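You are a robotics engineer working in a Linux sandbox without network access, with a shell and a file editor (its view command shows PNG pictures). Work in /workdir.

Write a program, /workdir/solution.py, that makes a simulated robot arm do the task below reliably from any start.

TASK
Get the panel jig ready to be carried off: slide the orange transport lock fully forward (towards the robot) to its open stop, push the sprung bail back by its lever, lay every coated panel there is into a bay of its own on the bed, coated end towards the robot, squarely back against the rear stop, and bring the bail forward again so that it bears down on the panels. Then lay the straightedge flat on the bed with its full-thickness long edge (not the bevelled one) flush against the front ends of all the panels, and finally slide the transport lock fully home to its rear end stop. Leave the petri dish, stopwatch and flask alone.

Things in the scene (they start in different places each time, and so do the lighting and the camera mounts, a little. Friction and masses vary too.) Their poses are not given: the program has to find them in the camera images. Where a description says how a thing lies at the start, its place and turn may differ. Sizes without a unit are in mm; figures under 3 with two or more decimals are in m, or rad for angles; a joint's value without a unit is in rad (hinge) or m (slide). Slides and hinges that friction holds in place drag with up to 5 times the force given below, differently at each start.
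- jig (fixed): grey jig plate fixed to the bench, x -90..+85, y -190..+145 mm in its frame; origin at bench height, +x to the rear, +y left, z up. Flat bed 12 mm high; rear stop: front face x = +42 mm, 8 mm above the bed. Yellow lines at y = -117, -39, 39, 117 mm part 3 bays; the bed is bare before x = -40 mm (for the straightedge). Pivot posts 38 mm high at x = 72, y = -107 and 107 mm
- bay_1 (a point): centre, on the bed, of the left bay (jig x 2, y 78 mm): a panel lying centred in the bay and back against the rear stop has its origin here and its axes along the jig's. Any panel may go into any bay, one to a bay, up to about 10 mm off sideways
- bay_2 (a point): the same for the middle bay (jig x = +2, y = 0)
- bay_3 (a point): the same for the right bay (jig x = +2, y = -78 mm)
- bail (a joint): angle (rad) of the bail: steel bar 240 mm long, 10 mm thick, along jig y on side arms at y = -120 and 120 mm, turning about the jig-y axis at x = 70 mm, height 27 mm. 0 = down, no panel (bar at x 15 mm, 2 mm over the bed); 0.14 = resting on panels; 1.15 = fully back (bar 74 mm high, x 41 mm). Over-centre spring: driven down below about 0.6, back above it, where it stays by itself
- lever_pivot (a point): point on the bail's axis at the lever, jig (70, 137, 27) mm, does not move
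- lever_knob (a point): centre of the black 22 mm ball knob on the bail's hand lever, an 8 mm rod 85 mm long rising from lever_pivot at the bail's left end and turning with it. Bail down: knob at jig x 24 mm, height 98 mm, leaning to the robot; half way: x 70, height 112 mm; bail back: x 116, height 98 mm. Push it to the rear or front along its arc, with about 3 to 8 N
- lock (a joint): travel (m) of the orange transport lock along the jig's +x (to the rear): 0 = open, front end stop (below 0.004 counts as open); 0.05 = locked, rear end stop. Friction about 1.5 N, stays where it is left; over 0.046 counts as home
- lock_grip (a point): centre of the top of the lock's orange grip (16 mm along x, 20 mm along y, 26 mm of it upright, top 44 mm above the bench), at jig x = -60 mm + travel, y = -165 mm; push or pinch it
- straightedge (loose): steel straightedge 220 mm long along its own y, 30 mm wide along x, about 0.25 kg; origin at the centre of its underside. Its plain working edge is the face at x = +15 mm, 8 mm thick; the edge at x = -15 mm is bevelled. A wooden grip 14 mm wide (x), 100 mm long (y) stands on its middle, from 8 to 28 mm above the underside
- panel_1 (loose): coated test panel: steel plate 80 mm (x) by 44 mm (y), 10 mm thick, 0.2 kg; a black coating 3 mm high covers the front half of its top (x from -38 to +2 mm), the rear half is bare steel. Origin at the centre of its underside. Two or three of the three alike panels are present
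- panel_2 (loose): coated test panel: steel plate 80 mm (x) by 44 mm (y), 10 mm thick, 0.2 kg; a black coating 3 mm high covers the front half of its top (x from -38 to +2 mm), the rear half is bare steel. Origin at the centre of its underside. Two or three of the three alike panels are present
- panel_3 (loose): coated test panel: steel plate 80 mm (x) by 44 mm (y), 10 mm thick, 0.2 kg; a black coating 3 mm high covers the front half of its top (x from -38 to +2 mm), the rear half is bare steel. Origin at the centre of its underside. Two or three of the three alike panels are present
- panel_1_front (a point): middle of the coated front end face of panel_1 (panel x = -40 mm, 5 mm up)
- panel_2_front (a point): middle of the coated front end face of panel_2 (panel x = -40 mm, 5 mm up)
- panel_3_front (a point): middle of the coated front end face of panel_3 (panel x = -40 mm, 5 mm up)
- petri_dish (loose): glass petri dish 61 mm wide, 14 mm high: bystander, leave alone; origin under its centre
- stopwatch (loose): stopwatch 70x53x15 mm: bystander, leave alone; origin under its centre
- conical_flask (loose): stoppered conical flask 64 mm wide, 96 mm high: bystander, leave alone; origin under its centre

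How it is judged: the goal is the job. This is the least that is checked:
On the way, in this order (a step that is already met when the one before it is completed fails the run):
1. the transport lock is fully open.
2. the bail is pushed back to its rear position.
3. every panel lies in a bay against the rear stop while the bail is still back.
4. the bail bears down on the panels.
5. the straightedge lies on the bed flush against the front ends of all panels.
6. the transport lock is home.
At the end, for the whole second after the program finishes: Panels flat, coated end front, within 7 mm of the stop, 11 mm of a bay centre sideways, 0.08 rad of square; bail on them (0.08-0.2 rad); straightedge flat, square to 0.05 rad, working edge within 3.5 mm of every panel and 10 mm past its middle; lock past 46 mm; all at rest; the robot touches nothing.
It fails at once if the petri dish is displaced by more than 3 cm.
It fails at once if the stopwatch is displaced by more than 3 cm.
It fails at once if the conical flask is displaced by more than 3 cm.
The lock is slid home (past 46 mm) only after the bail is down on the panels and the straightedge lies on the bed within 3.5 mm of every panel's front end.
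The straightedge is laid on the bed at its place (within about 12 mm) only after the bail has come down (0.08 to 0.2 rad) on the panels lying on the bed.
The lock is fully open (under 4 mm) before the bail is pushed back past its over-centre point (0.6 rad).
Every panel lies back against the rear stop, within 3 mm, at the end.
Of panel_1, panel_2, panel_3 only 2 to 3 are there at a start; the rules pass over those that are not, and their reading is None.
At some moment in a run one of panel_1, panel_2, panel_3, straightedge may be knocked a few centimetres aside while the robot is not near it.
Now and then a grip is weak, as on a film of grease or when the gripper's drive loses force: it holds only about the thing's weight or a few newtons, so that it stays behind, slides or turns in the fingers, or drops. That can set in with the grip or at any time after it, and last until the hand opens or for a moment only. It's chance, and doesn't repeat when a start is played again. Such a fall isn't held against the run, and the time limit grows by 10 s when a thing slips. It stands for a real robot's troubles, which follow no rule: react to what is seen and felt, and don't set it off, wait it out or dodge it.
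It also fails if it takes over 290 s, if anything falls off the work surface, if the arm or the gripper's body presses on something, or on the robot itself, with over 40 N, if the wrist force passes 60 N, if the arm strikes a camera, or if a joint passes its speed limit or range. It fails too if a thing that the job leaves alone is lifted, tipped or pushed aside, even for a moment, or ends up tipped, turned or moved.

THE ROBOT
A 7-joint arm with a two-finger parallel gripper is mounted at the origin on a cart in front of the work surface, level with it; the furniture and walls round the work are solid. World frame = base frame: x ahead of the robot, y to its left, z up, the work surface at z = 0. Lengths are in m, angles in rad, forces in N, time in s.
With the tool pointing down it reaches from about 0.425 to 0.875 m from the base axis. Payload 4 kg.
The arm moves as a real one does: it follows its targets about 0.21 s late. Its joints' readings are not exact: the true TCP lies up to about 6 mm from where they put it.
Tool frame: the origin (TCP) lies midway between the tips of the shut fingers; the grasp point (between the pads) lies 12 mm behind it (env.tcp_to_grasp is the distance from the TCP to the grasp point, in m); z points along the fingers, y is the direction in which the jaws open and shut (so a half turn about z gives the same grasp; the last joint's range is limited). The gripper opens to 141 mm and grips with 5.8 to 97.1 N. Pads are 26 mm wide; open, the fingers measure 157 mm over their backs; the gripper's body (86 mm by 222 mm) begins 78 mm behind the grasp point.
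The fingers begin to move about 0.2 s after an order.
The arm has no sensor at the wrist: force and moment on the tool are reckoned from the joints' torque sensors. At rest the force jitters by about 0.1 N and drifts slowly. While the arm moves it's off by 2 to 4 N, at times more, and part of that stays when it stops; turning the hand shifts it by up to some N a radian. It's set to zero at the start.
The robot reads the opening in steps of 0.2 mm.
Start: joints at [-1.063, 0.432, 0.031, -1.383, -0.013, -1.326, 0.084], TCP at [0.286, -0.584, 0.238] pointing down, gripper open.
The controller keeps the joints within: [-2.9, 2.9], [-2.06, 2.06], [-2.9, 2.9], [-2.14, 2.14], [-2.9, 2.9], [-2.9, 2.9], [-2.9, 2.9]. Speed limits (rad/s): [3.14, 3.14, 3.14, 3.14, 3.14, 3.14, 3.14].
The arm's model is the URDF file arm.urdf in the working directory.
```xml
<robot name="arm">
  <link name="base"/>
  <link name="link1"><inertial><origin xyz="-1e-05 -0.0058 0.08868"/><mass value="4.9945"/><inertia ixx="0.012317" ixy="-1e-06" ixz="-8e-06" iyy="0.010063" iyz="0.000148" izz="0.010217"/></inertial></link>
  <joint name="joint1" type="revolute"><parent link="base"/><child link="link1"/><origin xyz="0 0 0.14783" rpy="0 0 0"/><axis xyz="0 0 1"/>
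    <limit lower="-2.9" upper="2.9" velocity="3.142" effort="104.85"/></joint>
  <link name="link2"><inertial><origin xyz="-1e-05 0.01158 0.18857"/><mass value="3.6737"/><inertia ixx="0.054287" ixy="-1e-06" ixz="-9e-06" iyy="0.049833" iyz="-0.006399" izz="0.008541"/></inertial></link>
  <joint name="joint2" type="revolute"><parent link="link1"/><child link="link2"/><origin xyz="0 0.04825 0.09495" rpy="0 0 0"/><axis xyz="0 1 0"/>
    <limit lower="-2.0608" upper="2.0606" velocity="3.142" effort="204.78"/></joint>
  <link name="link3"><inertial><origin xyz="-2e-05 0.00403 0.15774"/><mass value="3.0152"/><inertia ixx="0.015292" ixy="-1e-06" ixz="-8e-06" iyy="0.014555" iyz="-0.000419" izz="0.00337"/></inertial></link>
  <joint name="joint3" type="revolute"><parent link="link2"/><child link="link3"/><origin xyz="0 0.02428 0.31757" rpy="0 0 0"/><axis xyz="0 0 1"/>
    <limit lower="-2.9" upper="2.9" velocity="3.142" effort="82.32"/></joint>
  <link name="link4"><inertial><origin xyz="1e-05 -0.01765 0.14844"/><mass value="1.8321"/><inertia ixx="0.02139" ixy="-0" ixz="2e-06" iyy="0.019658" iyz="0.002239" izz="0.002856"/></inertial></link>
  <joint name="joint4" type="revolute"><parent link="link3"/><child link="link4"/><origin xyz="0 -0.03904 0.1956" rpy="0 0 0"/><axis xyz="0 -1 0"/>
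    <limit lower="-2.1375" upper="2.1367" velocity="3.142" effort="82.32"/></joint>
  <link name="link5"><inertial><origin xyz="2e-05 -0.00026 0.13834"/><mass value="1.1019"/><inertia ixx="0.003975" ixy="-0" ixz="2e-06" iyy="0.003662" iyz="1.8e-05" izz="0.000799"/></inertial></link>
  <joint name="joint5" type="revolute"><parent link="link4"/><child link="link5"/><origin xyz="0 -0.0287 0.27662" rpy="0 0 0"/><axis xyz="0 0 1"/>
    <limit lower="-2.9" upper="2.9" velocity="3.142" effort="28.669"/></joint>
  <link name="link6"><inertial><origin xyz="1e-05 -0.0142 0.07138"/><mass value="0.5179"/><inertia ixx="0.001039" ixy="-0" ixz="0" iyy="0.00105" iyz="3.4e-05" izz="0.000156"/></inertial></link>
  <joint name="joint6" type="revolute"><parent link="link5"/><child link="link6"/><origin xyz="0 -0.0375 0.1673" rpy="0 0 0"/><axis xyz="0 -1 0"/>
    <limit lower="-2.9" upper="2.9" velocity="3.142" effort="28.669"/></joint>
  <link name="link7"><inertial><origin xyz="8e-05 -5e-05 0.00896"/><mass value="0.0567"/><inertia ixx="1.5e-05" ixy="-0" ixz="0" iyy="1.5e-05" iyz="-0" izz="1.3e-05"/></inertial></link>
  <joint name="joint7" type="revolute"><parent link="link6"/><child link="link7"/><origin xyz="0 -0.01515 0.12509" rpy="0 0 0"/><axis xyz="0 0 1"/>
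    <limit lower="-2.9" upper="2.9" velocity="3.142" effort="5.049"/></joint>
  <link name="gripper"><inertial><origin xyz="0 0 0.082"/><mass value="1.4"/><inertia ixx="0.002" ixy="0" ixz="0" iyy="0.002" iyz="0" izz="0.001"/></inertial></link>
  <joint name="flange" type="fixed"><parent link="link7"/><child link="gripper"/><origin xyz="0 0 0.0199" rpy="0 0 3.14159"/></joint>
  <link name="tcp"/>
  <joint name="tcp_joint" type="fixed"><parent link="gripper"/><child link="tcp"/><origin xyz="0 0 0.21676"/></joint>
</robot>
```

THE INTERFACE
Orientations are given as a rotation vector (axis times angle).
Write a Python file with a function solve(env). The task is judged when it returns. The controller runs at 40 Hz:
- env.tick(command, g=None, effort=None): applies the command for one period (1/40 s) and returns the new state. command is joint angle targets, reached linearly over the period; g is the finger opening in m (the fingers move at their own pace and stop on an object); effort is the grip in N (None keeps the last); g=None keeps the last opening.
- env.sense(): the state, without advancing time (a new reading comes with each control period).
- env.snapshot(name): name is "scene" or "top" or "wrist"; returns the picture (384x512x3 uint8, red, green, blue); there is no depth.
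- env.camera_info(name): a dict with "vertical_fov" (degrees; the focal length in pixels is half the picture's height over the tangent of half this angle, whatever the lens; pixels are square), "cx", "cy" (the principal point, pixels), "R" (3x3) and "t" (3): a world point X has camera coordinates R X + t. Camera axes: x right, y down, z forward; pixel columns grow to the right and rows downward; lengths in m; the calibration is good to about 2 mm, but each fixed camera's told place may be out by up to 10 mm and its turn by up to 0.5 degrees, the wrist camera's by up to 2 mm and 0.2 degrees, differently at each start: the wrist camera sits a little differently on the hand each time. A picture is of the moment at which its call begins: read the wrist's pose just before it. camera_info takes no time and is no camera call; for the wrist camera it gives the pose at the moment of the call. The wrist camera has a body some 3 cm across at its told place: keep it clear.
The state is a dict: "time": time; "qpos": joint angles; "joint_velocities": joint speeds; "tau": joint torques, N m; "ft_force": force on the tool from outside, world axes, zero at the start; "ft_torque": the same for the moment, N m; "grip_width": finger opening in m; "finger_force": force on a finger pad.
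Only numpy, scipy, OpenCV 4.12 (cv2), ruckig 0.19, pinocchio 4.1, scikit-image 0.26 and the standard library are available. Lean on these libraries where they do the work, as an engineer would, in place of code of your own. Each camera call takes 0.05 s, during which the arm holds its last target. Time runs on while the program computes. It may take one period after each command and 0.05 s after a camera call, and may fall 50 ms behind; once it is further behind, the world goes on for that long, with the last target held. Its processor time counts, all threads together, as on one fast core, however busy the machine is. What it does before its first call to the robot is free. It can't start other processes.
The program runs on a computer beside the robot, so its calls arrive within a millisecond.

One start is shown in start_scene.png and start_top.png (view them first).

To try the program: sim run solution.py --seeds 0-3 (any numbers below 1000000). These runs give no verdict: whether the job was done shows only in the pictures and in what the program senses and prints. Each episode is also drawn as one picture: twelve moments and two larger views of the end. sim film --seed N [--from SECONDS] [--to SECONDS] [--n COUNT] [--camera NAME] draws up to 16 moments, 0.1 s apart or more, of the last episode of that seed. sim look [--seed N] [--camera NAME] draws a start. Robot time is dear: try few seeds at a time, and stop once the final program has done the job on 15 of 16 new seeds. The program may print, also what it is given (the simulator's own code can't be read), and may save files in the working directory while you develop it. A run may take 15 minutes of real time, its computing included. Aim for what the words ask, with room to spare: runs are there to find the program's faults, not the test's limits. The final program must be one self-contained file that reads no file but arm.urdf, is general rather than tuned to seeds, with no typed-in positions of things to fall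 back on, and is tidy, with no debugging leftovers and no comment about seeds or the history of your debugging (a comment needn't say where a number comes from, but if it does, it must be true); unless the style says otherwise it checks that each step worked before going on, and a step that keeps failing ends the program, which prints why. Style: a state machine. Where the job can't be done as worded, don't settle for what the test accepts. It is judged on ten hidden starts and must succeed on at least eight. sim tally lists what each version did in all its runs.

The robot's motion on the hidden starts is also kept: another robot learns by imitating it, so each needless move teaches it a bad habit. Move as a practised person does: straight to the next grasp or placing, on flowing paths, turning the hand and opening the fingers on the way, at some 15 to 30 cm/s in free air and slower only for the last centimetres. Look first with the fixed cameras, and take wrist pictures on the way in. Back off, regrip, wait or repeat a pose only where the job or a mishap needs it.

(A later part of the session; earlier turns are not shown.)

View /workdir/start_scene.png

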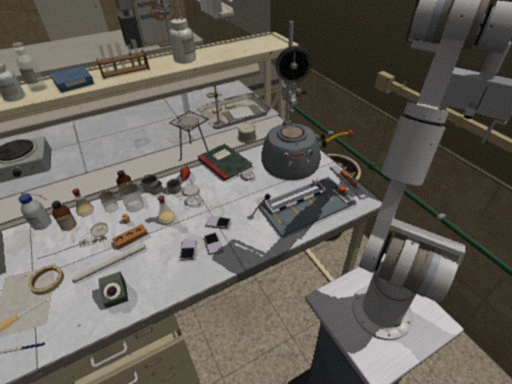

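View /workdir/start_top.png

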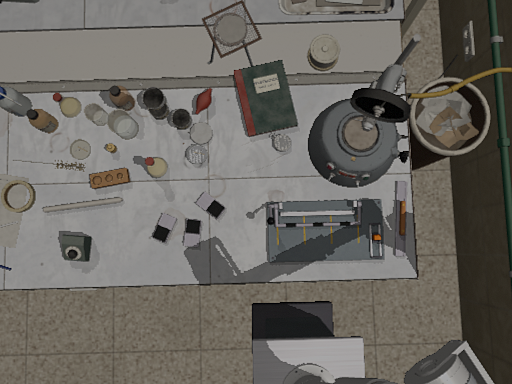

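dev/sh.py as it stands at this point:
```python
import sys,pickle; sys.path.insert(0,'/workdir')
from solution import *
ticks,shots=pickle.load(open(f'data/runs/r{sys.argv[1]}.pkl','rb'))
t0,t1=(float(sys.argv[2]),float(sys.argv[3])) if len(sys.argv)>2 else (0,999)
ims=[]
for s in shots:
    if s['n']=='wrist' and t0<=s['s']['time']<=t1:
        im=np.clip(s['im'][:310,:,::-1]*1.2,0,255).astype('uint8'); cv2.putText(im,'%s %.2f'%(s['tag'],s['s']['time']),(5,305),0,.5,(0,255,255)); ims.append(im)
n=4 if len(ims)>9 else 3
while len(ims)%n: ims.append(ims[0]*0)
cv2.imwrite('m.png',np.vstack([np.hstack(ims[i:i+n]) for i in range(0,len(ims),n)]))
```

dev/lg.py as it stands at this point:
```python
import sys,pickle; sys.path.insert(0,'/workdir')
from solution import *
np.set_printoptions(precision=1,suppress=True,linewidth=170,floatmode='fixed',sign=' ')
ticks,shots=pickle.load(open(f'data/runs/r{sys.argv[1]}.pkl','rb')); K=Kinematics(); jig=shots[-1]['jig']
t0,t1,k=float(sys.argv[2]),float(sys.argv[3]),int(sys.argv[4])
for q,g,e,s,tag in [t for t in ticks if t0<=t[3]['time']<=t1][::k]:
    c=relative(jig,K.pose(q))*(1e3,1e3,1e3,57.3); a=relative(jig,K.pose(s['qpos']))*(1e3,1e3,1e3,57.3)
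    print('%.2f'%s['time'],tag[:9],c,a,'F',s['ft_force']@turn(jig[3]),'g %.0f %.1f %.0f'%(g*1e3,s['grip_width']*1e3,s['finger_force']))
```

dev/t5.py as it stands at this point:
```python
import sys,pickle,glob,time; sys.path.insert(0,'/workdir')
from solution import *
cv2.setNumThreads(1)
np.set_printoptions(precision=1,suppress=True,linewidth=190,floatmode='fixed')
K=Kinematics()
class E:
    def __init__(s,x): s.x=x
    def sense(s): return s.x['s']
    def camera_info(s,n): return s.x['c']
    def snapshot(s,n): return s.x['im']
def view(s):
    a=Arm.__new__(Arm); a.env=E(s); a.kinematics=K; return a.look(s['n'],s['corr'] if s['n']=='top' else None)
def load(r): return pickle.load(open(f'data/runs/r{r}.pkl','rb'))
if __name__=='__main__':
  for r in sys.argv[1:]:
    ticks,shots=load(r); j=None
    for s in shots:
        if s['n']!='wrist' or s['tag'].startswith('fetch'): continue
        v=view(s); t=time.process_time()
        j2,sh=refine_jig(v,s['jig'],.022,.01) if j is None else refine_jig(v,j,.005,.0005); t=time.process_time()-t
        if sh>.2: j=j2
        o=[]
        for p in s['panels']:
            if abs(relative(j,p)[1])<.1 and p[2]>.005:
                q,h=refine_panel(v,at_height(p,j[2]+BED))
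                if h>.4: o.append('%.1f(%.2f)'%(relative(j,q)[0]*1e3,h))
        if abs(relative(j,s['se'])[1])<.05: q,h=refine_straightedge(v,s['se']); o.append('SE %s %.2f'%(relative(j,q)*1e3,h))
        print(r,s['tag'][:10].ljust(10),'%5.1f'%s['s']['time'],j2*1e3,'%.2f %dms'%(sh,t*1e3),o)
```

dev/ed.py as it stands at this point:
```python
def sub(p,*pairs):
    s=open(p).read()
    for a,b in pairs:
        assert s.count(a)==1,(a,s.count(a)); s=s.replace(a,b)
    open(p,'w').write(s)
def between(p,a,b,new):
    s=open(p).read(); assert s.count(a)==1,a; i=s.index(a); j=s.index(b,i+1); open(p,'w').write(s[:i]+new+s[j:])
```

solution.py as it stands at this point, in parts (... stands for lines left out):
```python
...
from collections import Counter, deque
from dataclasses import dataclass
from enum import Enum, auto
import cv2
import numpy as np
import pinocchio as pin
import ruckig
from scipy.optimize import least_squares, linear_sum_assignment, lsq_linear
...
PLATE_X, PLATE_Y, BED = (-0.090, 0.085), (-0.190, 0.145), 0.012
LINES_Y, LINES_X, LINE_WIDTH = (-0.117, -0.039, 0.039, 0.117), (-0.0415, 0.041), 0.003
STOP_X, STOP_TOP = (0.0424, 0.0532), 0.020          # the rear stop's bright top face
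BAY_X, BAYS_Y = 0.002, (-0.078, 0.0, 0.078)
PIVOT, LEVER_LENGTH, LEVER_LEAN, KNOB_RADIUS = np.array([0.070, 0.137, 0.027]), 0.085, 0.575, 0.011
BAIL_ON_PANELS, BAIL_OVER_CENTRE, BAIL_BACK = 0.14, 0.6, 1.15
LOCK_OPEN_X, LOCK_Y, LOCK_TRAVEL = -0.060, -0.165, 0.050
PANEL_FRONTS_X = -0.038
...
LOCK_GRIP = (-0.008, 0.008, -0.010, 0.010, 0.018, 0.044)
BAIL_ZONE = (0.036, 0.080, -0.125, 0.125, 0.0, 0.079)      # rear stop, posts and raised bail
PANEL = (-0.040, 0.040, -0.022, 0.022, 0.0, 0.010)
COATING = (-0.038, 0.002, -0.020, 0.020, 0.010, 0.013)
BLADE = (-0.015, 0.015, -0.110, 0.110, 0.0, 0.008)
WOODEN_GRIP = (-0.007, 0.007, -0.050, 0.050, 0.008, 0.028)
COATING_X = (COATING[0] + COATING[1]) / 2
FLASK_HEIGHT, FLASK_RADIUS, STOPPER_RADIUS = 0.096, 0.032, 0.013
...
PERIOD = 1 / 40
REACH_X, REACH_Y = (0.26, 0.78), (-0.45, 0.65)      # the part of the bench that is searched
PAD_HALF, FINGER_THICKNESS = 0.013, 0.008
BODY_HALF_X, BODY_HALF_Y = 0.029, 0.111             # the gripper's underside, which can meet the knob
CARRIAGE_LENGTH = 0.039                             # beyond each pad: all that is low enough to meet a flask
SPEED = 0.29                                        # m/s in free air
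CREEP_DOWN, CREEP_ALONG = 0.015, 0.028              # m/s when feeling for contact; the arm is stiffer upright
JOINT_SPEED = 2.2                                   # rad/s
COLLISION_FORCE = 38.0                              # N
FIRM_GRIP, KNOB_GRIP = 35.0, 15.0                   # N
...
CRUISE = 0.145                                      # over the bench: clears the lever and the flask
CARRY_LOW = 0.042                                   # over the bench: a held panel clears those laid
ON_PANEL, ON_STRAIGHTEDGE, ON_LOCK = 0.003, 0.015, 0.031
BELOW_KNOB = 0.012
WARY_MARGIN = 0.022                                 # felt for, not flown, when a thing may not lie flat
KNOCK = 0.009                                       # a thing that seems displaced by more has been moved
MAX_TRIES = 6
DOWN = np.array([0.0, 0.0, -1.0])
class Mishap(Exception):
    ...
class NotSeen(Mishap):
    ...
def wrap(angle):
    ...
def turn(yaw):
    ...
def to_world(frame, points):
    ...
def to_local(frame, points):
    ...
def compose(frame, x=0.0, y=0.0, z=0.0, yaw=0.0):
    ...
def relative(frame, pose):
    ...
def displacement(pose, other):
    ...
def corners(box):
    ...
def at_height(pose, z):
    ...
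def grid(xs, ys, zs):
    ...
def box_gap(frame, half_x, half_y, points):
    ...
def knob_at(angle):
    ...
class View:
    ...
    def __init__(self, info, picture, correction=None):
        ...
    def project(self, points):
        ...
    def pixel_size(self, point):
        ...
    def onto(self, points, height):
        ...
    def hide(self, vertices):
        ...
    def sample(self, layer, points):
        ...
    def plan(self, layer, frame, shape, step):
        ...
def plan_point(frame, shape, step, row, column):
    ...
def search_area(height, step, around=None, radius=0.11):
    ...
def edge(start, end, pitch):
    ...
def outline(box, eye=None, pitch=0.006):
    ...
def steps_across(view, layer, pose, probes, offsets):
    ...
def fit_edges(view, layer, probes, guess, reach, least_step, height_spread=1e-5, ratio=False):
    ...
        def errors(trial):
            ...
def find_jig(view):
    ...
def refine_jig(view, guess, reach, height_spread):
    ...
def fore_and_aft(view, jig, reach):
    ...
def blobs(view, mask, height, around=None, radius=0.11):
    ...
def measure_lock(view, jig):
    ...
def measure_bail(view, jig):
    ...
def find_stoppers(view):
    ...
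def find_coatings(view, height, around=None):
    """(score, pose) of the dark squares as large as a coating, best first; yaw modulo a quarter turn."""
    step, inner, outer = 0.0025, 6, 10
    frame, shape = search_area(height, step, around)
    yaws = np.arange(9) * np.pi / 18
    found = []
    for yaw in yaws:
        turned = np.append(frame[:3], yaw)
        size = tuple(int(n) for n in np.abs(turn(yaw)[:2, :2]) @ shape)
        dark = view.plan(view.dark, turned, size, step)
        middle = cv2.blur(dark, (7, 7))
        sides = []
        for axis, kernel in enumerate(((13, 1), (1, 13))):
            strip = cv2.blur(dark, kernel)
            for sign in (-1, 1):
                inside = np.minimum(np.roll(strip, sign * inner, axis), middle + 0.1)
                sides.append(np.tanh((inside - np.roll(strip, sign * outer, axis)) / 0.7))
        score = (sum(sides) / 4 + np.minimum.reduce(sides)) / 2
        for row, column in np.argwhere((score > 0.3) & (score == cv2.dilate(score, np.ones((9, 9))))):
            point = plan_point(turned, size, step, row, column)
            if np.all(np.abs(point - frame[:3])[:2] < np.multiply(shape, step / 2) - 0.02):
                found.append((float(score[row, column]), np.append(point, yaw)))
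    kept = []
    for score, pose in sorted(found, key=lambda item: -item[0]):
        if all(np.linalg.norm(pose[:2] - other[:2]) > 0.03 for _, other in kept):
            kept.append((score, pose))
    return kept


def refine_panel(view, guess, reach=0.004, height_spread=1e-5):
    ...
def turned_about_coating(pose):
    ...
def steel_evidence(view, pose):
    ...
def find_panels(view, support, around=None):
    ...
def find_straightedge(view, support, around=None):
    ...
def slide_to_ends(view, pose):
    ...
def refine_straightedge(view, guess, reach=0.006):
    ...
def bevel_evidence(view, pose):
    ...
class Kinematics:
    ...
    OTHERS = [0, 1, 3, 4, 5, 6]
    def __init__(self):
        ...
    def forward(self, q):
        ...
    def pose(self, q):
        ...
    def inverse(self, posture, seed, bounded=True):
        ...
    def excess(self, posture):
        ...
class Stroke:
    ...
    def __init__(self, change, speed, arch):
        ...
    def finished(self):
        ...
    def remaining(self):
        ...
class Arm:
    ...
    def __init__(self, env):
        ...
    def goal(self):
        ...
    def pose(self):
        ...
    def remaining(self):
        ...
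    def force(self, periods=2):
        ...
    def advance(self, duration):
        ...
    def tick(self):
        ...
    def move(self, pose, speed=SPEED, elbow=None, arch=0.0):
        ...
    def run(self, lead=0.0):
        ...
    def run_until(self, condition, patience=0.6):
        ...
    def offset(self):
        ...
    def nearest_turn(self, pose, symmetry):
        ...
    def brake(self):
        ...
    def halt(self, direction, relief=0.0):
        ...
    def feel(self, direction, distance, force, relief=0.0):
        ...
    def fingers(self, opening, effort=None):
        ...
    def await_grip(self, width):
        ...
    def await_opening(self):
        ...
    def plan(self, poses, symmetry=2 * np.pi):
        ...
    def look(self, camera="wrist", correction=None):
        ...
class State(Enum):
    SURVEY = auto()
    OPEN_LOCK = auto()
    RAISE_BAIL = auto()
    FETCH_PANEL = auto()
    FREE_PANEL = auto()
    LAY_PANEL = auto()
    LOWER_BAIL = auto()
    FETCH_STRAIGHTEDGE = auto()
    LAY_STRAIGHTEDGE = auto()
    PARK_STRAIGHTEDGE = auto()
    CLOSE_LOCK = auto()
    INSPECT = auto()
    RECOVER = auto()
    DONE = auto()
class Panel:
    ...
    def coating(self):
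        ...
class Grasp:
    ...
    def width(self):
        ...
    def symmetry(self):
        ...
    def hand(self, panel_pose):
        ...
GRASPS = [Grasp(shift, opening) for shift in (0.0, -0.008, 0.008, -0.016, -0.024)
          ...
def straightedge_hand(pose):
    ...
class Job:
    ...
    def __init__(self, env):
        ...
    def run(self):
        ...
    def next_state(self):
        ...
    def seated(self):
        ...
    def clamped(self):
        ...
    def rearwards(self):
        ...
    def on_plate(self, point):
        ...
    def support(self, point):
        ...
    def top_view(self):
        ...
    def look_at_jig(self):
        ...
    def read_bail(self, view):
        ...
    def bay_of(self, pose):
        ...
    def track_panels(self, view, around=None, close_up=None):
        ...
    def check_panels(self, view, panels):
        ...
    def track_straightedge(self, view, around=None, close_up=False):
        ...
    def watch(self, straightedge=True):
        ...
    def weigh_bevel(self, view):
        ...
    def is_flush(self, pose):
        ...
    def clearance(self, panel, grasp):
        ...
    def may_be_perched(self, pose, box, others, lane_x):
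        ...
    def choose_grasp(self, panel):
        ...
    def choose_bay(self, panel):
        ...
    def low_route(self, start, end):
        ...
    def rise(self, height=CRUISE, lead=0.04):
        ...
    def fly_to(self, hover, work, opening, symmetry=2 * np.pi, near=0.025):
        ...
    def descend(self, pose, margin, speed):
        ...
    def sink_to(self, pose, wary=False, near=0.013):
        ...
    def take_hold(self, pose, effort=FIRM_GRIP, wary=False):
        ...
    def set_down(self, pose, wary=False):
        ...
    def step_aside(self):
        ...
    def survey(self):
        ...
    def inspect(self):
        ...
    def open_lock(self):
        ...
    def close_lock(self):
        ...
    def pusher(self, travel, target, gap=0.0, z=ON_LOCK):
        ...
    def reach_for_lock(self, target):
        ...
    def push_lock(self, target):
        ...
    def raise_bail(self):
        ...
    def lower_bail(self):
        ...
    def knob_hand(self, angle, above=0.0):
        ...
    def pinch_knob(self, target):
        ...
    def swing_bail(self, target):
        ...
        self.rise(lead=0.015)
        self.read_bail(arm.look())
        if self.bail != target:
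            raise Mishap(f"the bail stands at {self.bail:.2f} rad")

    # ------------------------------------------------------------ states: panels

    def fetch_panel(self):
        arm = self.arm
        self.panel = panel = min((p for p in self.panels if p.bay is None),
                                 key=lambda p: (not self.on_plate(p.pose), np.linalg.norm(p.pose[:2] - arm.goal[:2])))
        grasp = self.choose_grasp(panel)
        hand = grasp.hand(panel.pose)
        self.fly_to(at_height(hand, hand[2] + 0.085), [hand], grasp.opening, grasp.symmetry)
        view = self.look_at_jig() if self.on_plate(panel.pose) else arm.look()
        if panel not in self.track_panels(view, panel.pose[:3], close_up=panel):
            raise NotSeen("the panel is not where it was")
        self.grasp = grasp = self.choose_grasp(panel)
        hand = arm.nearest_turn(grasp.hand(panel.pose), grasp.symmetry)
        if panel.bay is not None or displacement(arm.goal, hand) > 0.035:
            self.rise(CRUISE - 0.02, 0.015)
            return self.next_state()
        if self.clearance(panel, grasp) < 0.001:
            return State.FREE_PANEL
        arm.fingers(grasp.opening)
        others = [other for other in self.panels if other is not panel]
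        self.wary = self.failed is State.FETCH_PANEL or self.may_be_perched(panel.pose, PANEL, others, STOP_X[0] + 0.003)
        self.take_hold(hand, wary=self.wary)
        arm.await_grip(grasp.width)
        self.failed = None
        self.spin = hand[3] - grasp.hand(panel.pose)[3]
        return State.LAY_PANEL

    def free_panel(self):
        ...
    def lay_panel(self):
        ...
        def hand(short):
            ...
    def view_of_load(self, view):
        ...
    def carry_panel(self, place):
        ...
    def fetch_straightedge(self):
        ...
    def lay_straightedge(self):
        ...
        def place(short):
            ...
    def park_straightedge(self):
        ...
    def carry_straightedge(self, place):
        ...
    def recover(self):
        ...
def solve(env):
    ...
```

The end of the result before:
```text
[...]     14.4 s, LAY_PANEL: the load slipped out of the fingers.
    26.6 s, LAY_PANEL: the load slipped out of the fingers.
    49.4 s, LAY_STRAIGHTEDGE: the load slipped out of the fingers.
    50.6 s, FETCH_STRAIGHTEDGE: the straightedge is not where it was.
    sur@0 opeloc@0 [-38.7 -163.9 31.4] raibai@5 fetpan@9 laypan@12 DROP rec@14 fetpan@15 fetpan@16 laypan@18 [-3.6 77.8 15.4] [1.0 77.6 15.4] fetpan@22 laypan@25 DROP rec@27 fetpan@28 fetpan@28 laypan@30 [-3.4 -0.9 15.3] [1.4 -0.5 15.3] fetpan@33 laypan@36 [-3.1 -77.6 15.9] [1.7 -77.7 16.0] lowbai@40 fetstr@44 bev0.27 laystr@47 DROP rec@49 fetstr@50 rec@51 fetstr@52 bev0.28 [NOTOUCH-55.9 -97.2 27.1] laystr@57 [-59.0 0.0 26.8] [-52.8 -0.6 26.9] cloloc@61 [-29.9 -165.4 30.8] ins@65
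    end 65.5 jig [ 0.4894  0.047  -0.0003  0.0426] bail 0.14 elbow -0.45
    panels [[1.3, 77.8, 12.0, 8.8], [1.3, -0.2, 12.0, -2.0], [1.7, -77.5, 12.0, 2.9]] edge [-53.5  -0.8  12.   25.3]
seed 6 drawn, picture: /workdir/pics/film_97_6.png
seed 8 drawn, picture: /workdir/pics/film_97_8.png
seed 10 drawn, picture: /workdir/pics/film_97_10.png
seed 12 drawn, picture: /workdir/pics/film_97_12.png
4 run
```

```bash
cd /workdir; python dev/sh.py 6 9 36.5; cp m.png m1.png; python dev/sh.py 8 24 46;  cp m.png m2.png; python dev/sh.py 12 48 62; cp m.png m3.png;  python dev/sh.py 10 24 30; python -c "
import cv2,numpy as np
a=[cv2.imread(f) for f in ('m2.png','m3.png','m.png')]
cv2.imwrite('m.png',np.vstack([np.pad(x,((0,0),(0,2048-x.shape[1]),(0,0))) for x in a]))"; python dev/lg.py 6 11.6 12.2 2
```

View /workdir/m1.png

View /workdir/m.png

```text
11.60 fetch_pan [ 111.2  287.8    3.2   20.6] [ 111.4  288.3    4.1   20.6] F [-6.4 -2.4  0.6] g 0 50.6 0
11.65 fetch_pan [ 111.2  287.8    3.2   20.6] [ 111.4  288.3    3.9   20.6] F [-7.4 -0.7  1.5] g 0 43.8 9
11.70 fetch_pan [ 111.2  287.8    3.2   20.6] [ 111.4  288.2    3.9   20.6] F [-6.5 -2.4  1.9] g 0 43.2 35
11.75 lay_panel [ 111.2  287.8    3.4   20.6] [ 111.4  288.2    3.9   20.6] F [-6.5 -2.4  2.3] g 0 43.2 35
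11.80 lay_panel [ 111.2  287.8    4.4   20.6] [ 111.4  288.2    3.9   20.6] F [-6.4 -2.4  2.7] g 0 43.2 35
11.85 lay_panel [ 111.2  287.8    7.2   20.6] [ 111.4  288.2    3.9   20.6] F [-6.2 -2.2  2.3] g 0 43.6 20
11.90 lay_panel [ 111.2  287.8   12.0   20.6] [ 111.4  288.3    3.9   20.5] F [-6.4 -2.4  1.6] g 0 43.8 12
11.95 lay_panel [ 111.2  287.8   18.3   20.6] [ 111.4  288.3    3.9   20.5] F [-6.2 -2.2  1.6] g 0 43.8 11
12.00 lay_panel [ 111.2  287.8   25.2   20.6] [ 110.4  287.6    4.0   20.5] F [-5.6 -1.4 -1.3] g 0 43.8 11
12.05 lay_panel [ 111.1  287.7   31.8   20.6] [ 108.3  286.2    5.7   20.5] F [-7.0 -2.0 -1.7] g 0 43.6 11
12.10 lay_panel [ 110.3  287.0   37.1   20.6] [ 107.2  285.2    9.8   20.6] F [-7.3 -2.8 -2.8] g 0 39.2 11
12.15 recover [ 110.3  286.9   37.2   20.5] [ 107.0  284.7   15.5   20.6] F [-7.4 -2.6 -2.7] g 55 38.6 11
12.20 recover [ 109.7  286.4   37.9   20.5] [ 107.7  284.8   21.7   20.6] F [-7.6 -3.1 -1.1] g 55 38.3 11
```

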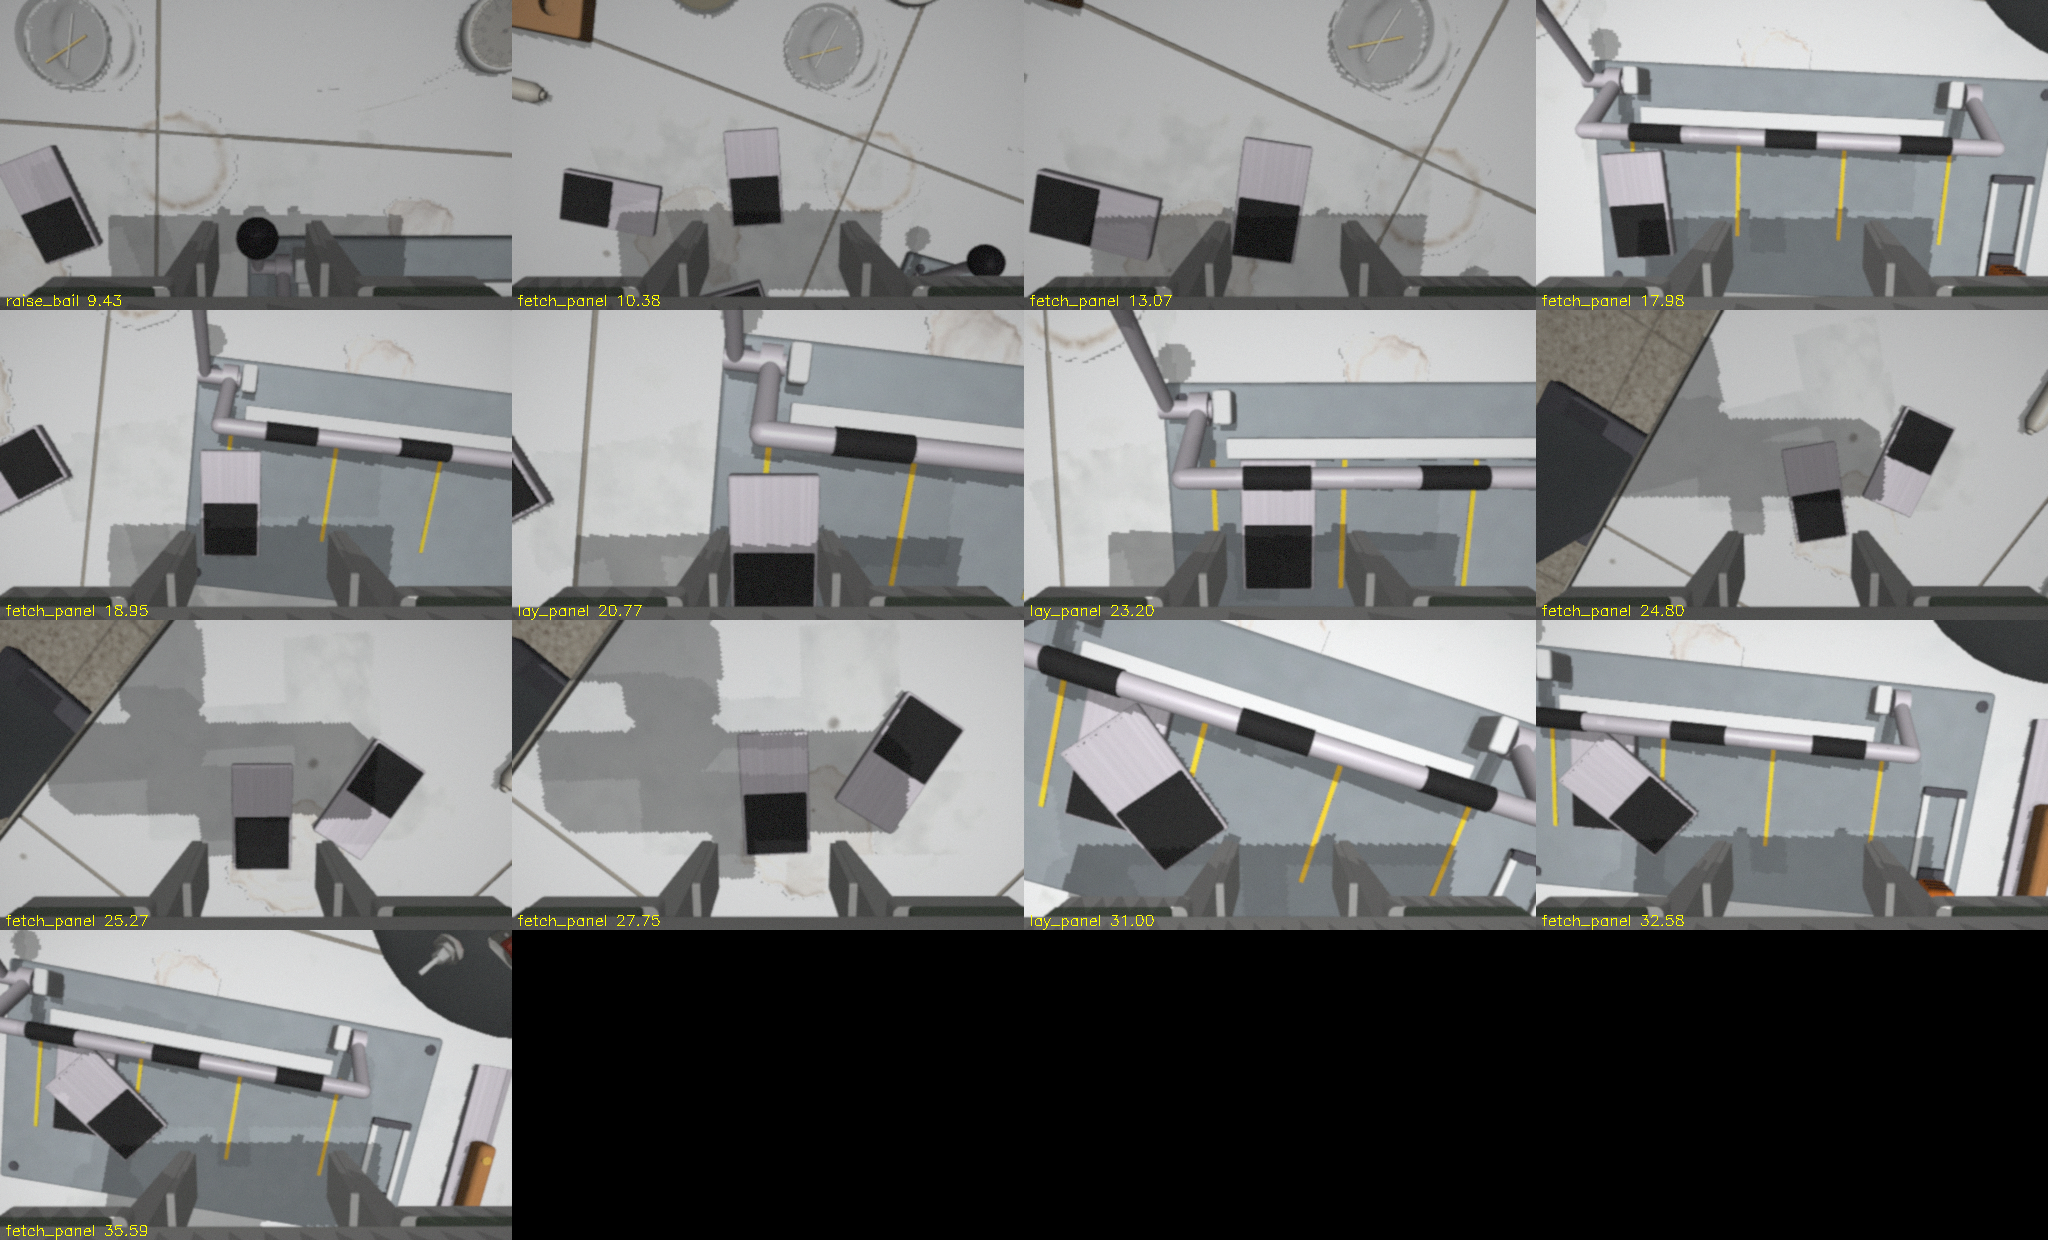

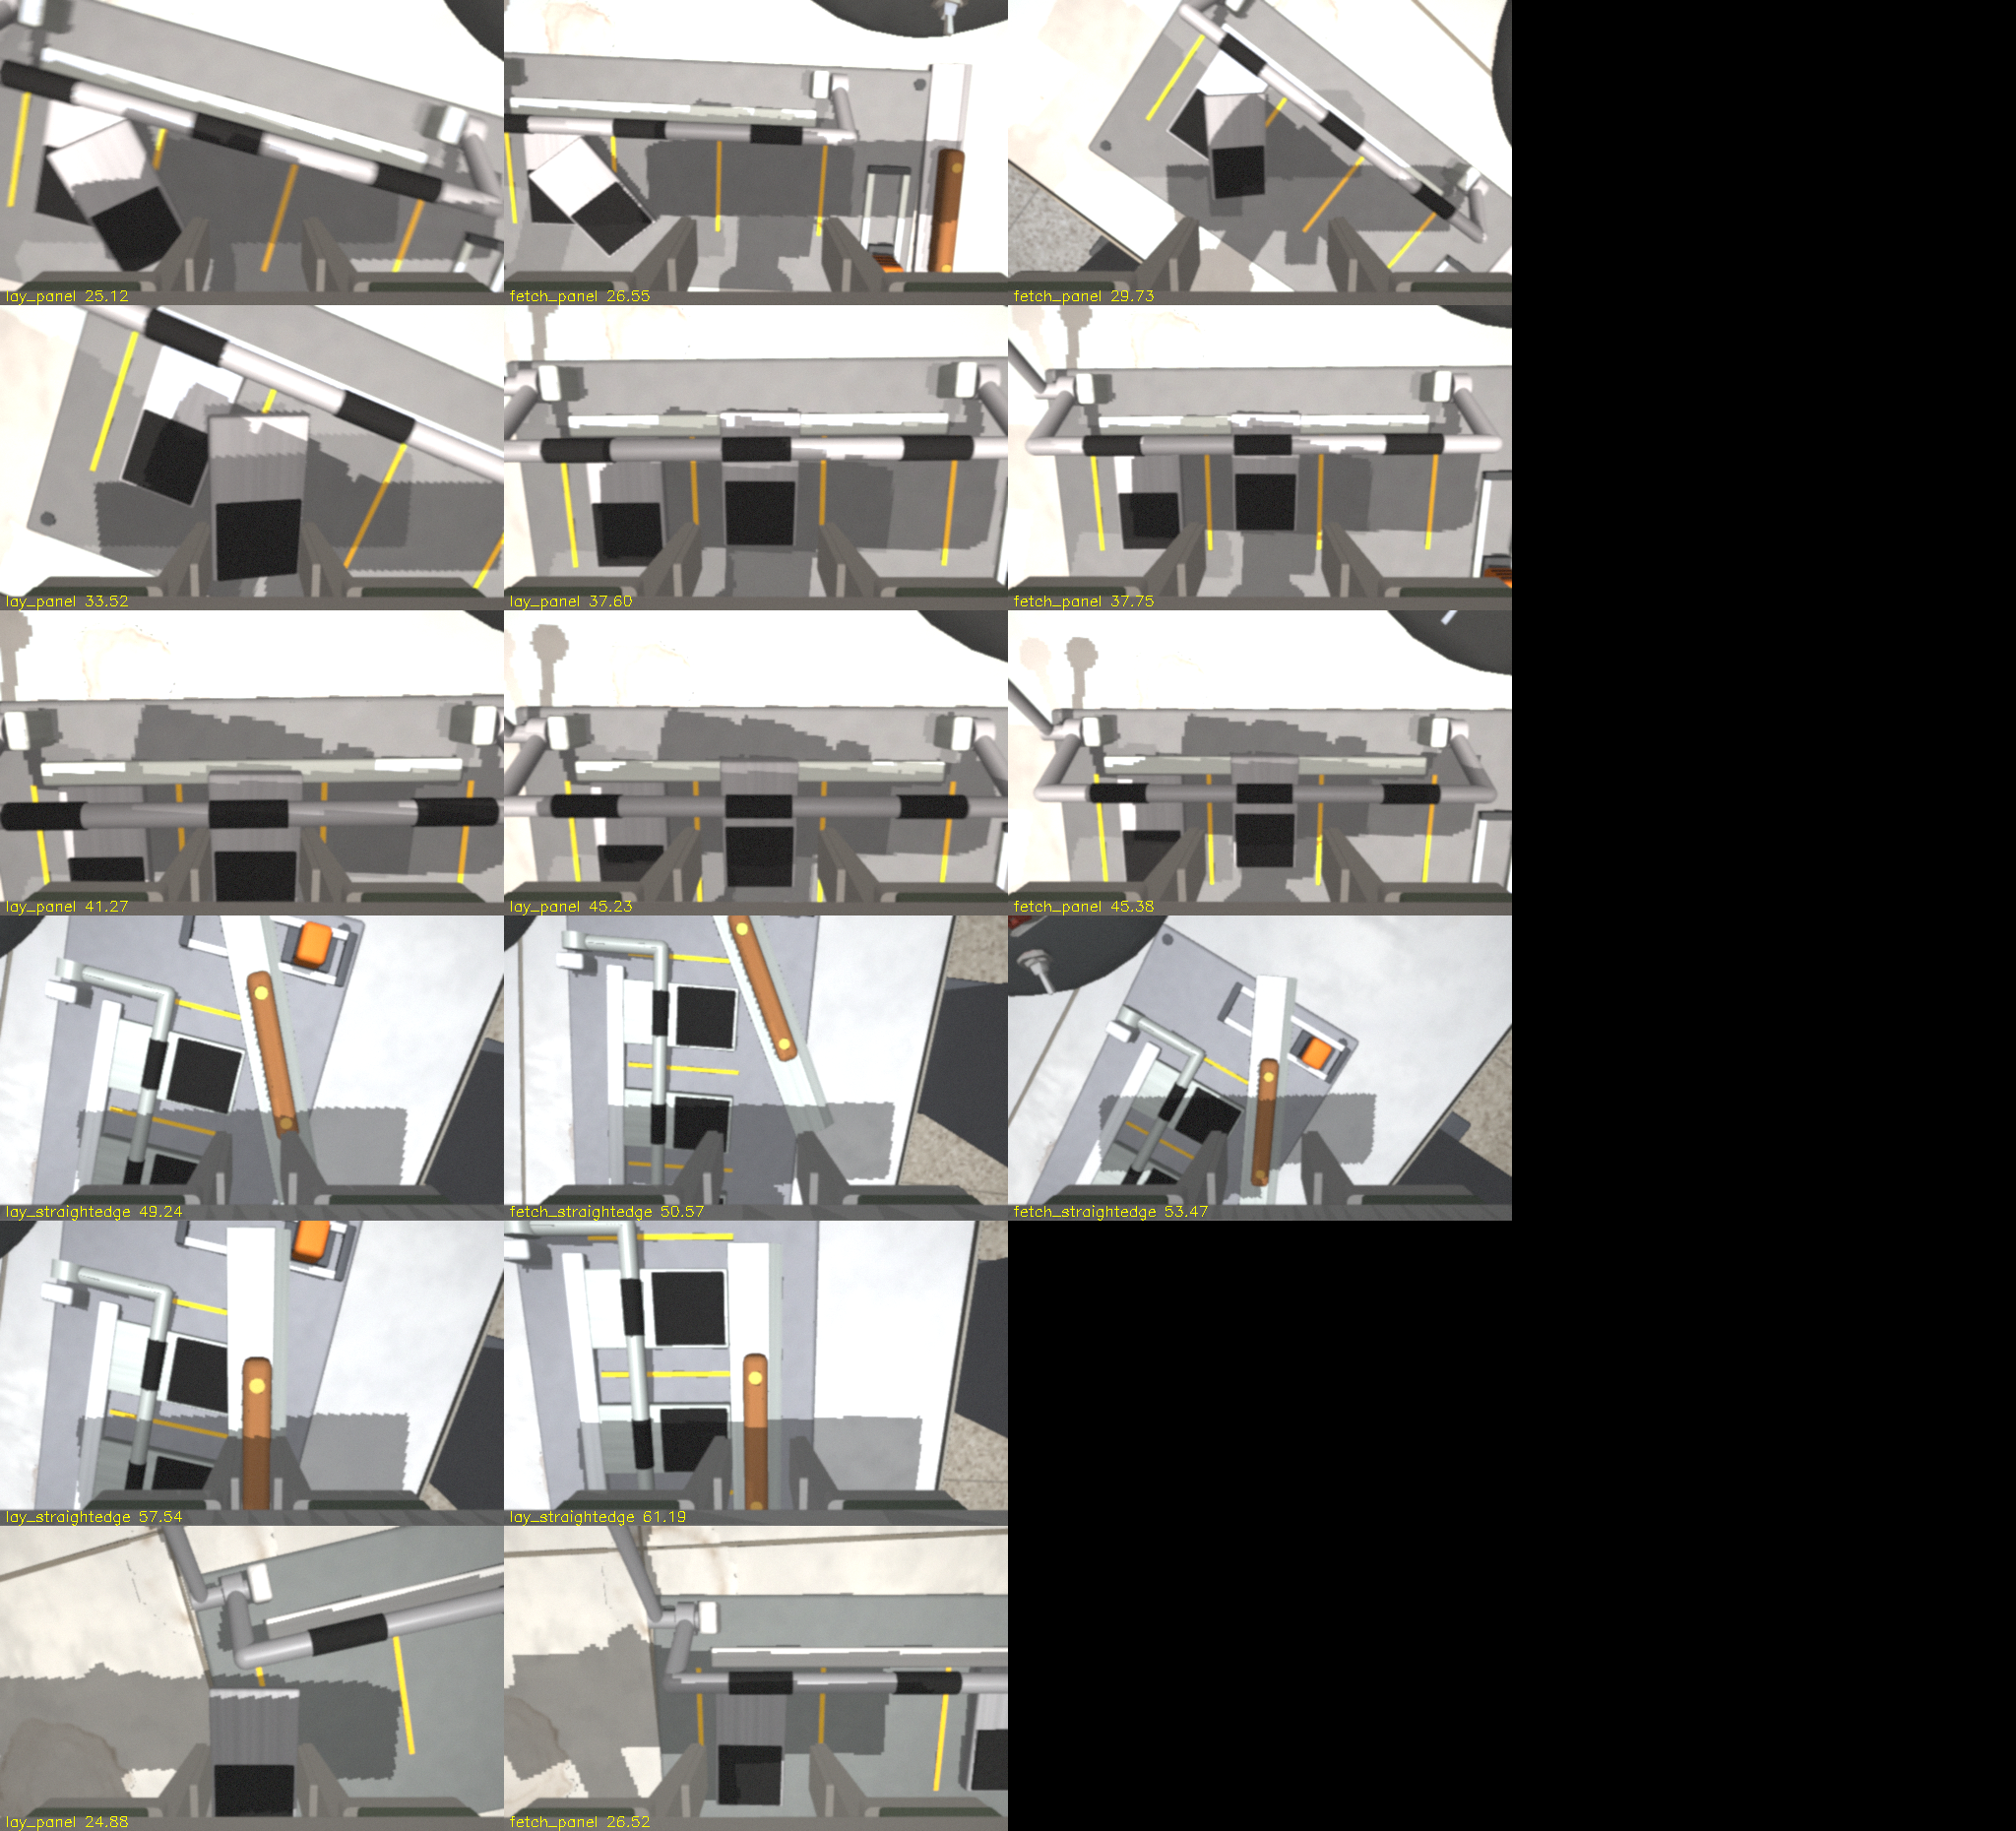

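```bash
cd /workdir; cat > dev/t9.py <<'E'
from t5 import *
T=[];Fa=[]
for f in sorted(glob.glob('data/runs/r*.pkl')):
    ticks,shots=pickle.load(open(f,'rb'))
    for s in shots:
        if s['n']!='wrist' or not s['panels']: continue
        if s['tag']=='fetch_panel' or (s['tag']=='lay_panel' and s['s']['grip_width']>.058):
            v=view(s); job=Job.__new__(Job); job.jig=s['jig']; p=min(s['panels'],key=lambda p:np.linalg.norm(p[:2]-v.hand[:2]))
            c=v.hand[:3]; best=0
            for sc,ps,ev in find_panels(v,job.support,c):
                ce=compose(ps[0],COATING_X); d=[np.linalg.norm((ce-compose(q,COATING_X))[:2]) for q in s['panels']]
                if np.linalg.norm((ce-c[:3].tolist().__add__([0]))[:2])<.05: best=max(best,sc)
                elif min(d)>.03: Fa.append((round(sc,2),round(ev.max(),2),f[11:-4],round(s['s']['time'],1)))
            T.append((round(best,2),f[11:-4],round(s['s']['time'],1)))
print(len(T),[tuple(map(str,t)) for t in sorted(T)[:22]]); print([tuple(map(str,t)) for t in sorted(Fa)[::-1][:14]])
E
python dev/t9.py; python - <<'E'
import sys; sys.path.insert(0,'dev')
from ed import *
P='solution.py'
sub(P,('''    step, inner, outer = 0.0025, 6, 10
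    frame, shape = search_area(height, step, around)
    yaws = np.arange(9) * np.pi / 18
    found = []
    for yaw in yaws:
''','''    step = 0.0025
    frame, shape = search_area(height, step, around)
    spread = 2 * int(0.002 / view.pixel_size(frame[:3])) + 1    # close up, widen the bright steel rim
    layer = cv2.erode(view.dark, np.ones((spread, spread)))
    inner, outer = 6, (9 if spread > 1 else 10)
    found = []
    for yaw in np.arange(9) * np.pi / 18:
'''),("dark = view.plan(view.dark, turned, size, step)","dark = view.plan(layer, turned, size, step)"))
E
python dev/t9.py
```

```text
112 [('0', '10', '13.2'), ('0', '11', '17.4'), ('0', '12', '16.1'), ('0', '12', '27.7'), ('0', '5', '15.8'), ('0', '6', '18.0'), ('0', '6', '32.6'), ('0', '6', '35.6'), ('0', '6', '38.4'), ('0', '6', '41.2'), ('0', '6', '44.0'), ('0', '8', '14.5'), ('0', '8', '26.6'), ('0', '8', '53.0'), ('0.58', '2', '22.2'), ('0.62', '10', '15.0'), ('0.63', '8', '21.6'), ('0.65', '8', '37.6'), ('0.65', '8', '37.8'), ('0.65', '8', '68.2'), ('0.65', '8', '75.8'), ('0.66', '10', '20.4')]
[('0.89', '0.97', '12', '16.1'), ('0.54', '1.0', '12', '27.7'), ('0.32', '0.92', '12', '17.1')]
112 [('0', '10', '13.2'), ('0', '11', '17.4'), ('0', '12', '16.1'), ('0', '12', '27.7'), ('0', '6', '18.0'), ('0', '6', '32.6'), ('0', '6', '35.6'), ('0', '6', '38.4'), ('0', '6', '41.2'), ('0', '6', '44.0'), ('0', '8', '14.5'), ('0', '8', '26.6'), ('0.59', '8', '15.5'), ('0.6', '10', '15.0'), ('0.61', '8', '21.6'), ('0.63', '2', '70.2'), ('0.64', '8', '37.6'), ('0.64', '8', '75.8'), ('0.65', '8', '37.8'), ('0.65', '8', '45.4'), ('0.65', '8', '53.0'), ('0.65', '8', '60.6')]
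[('0.68', '0.97', '12', '16.1'), ('0.54', '1.0', '12', '27.7'), ('0.25', '0.71', '8', '20.0'), ('0.25', '0.68', '12', '17.1')]
```

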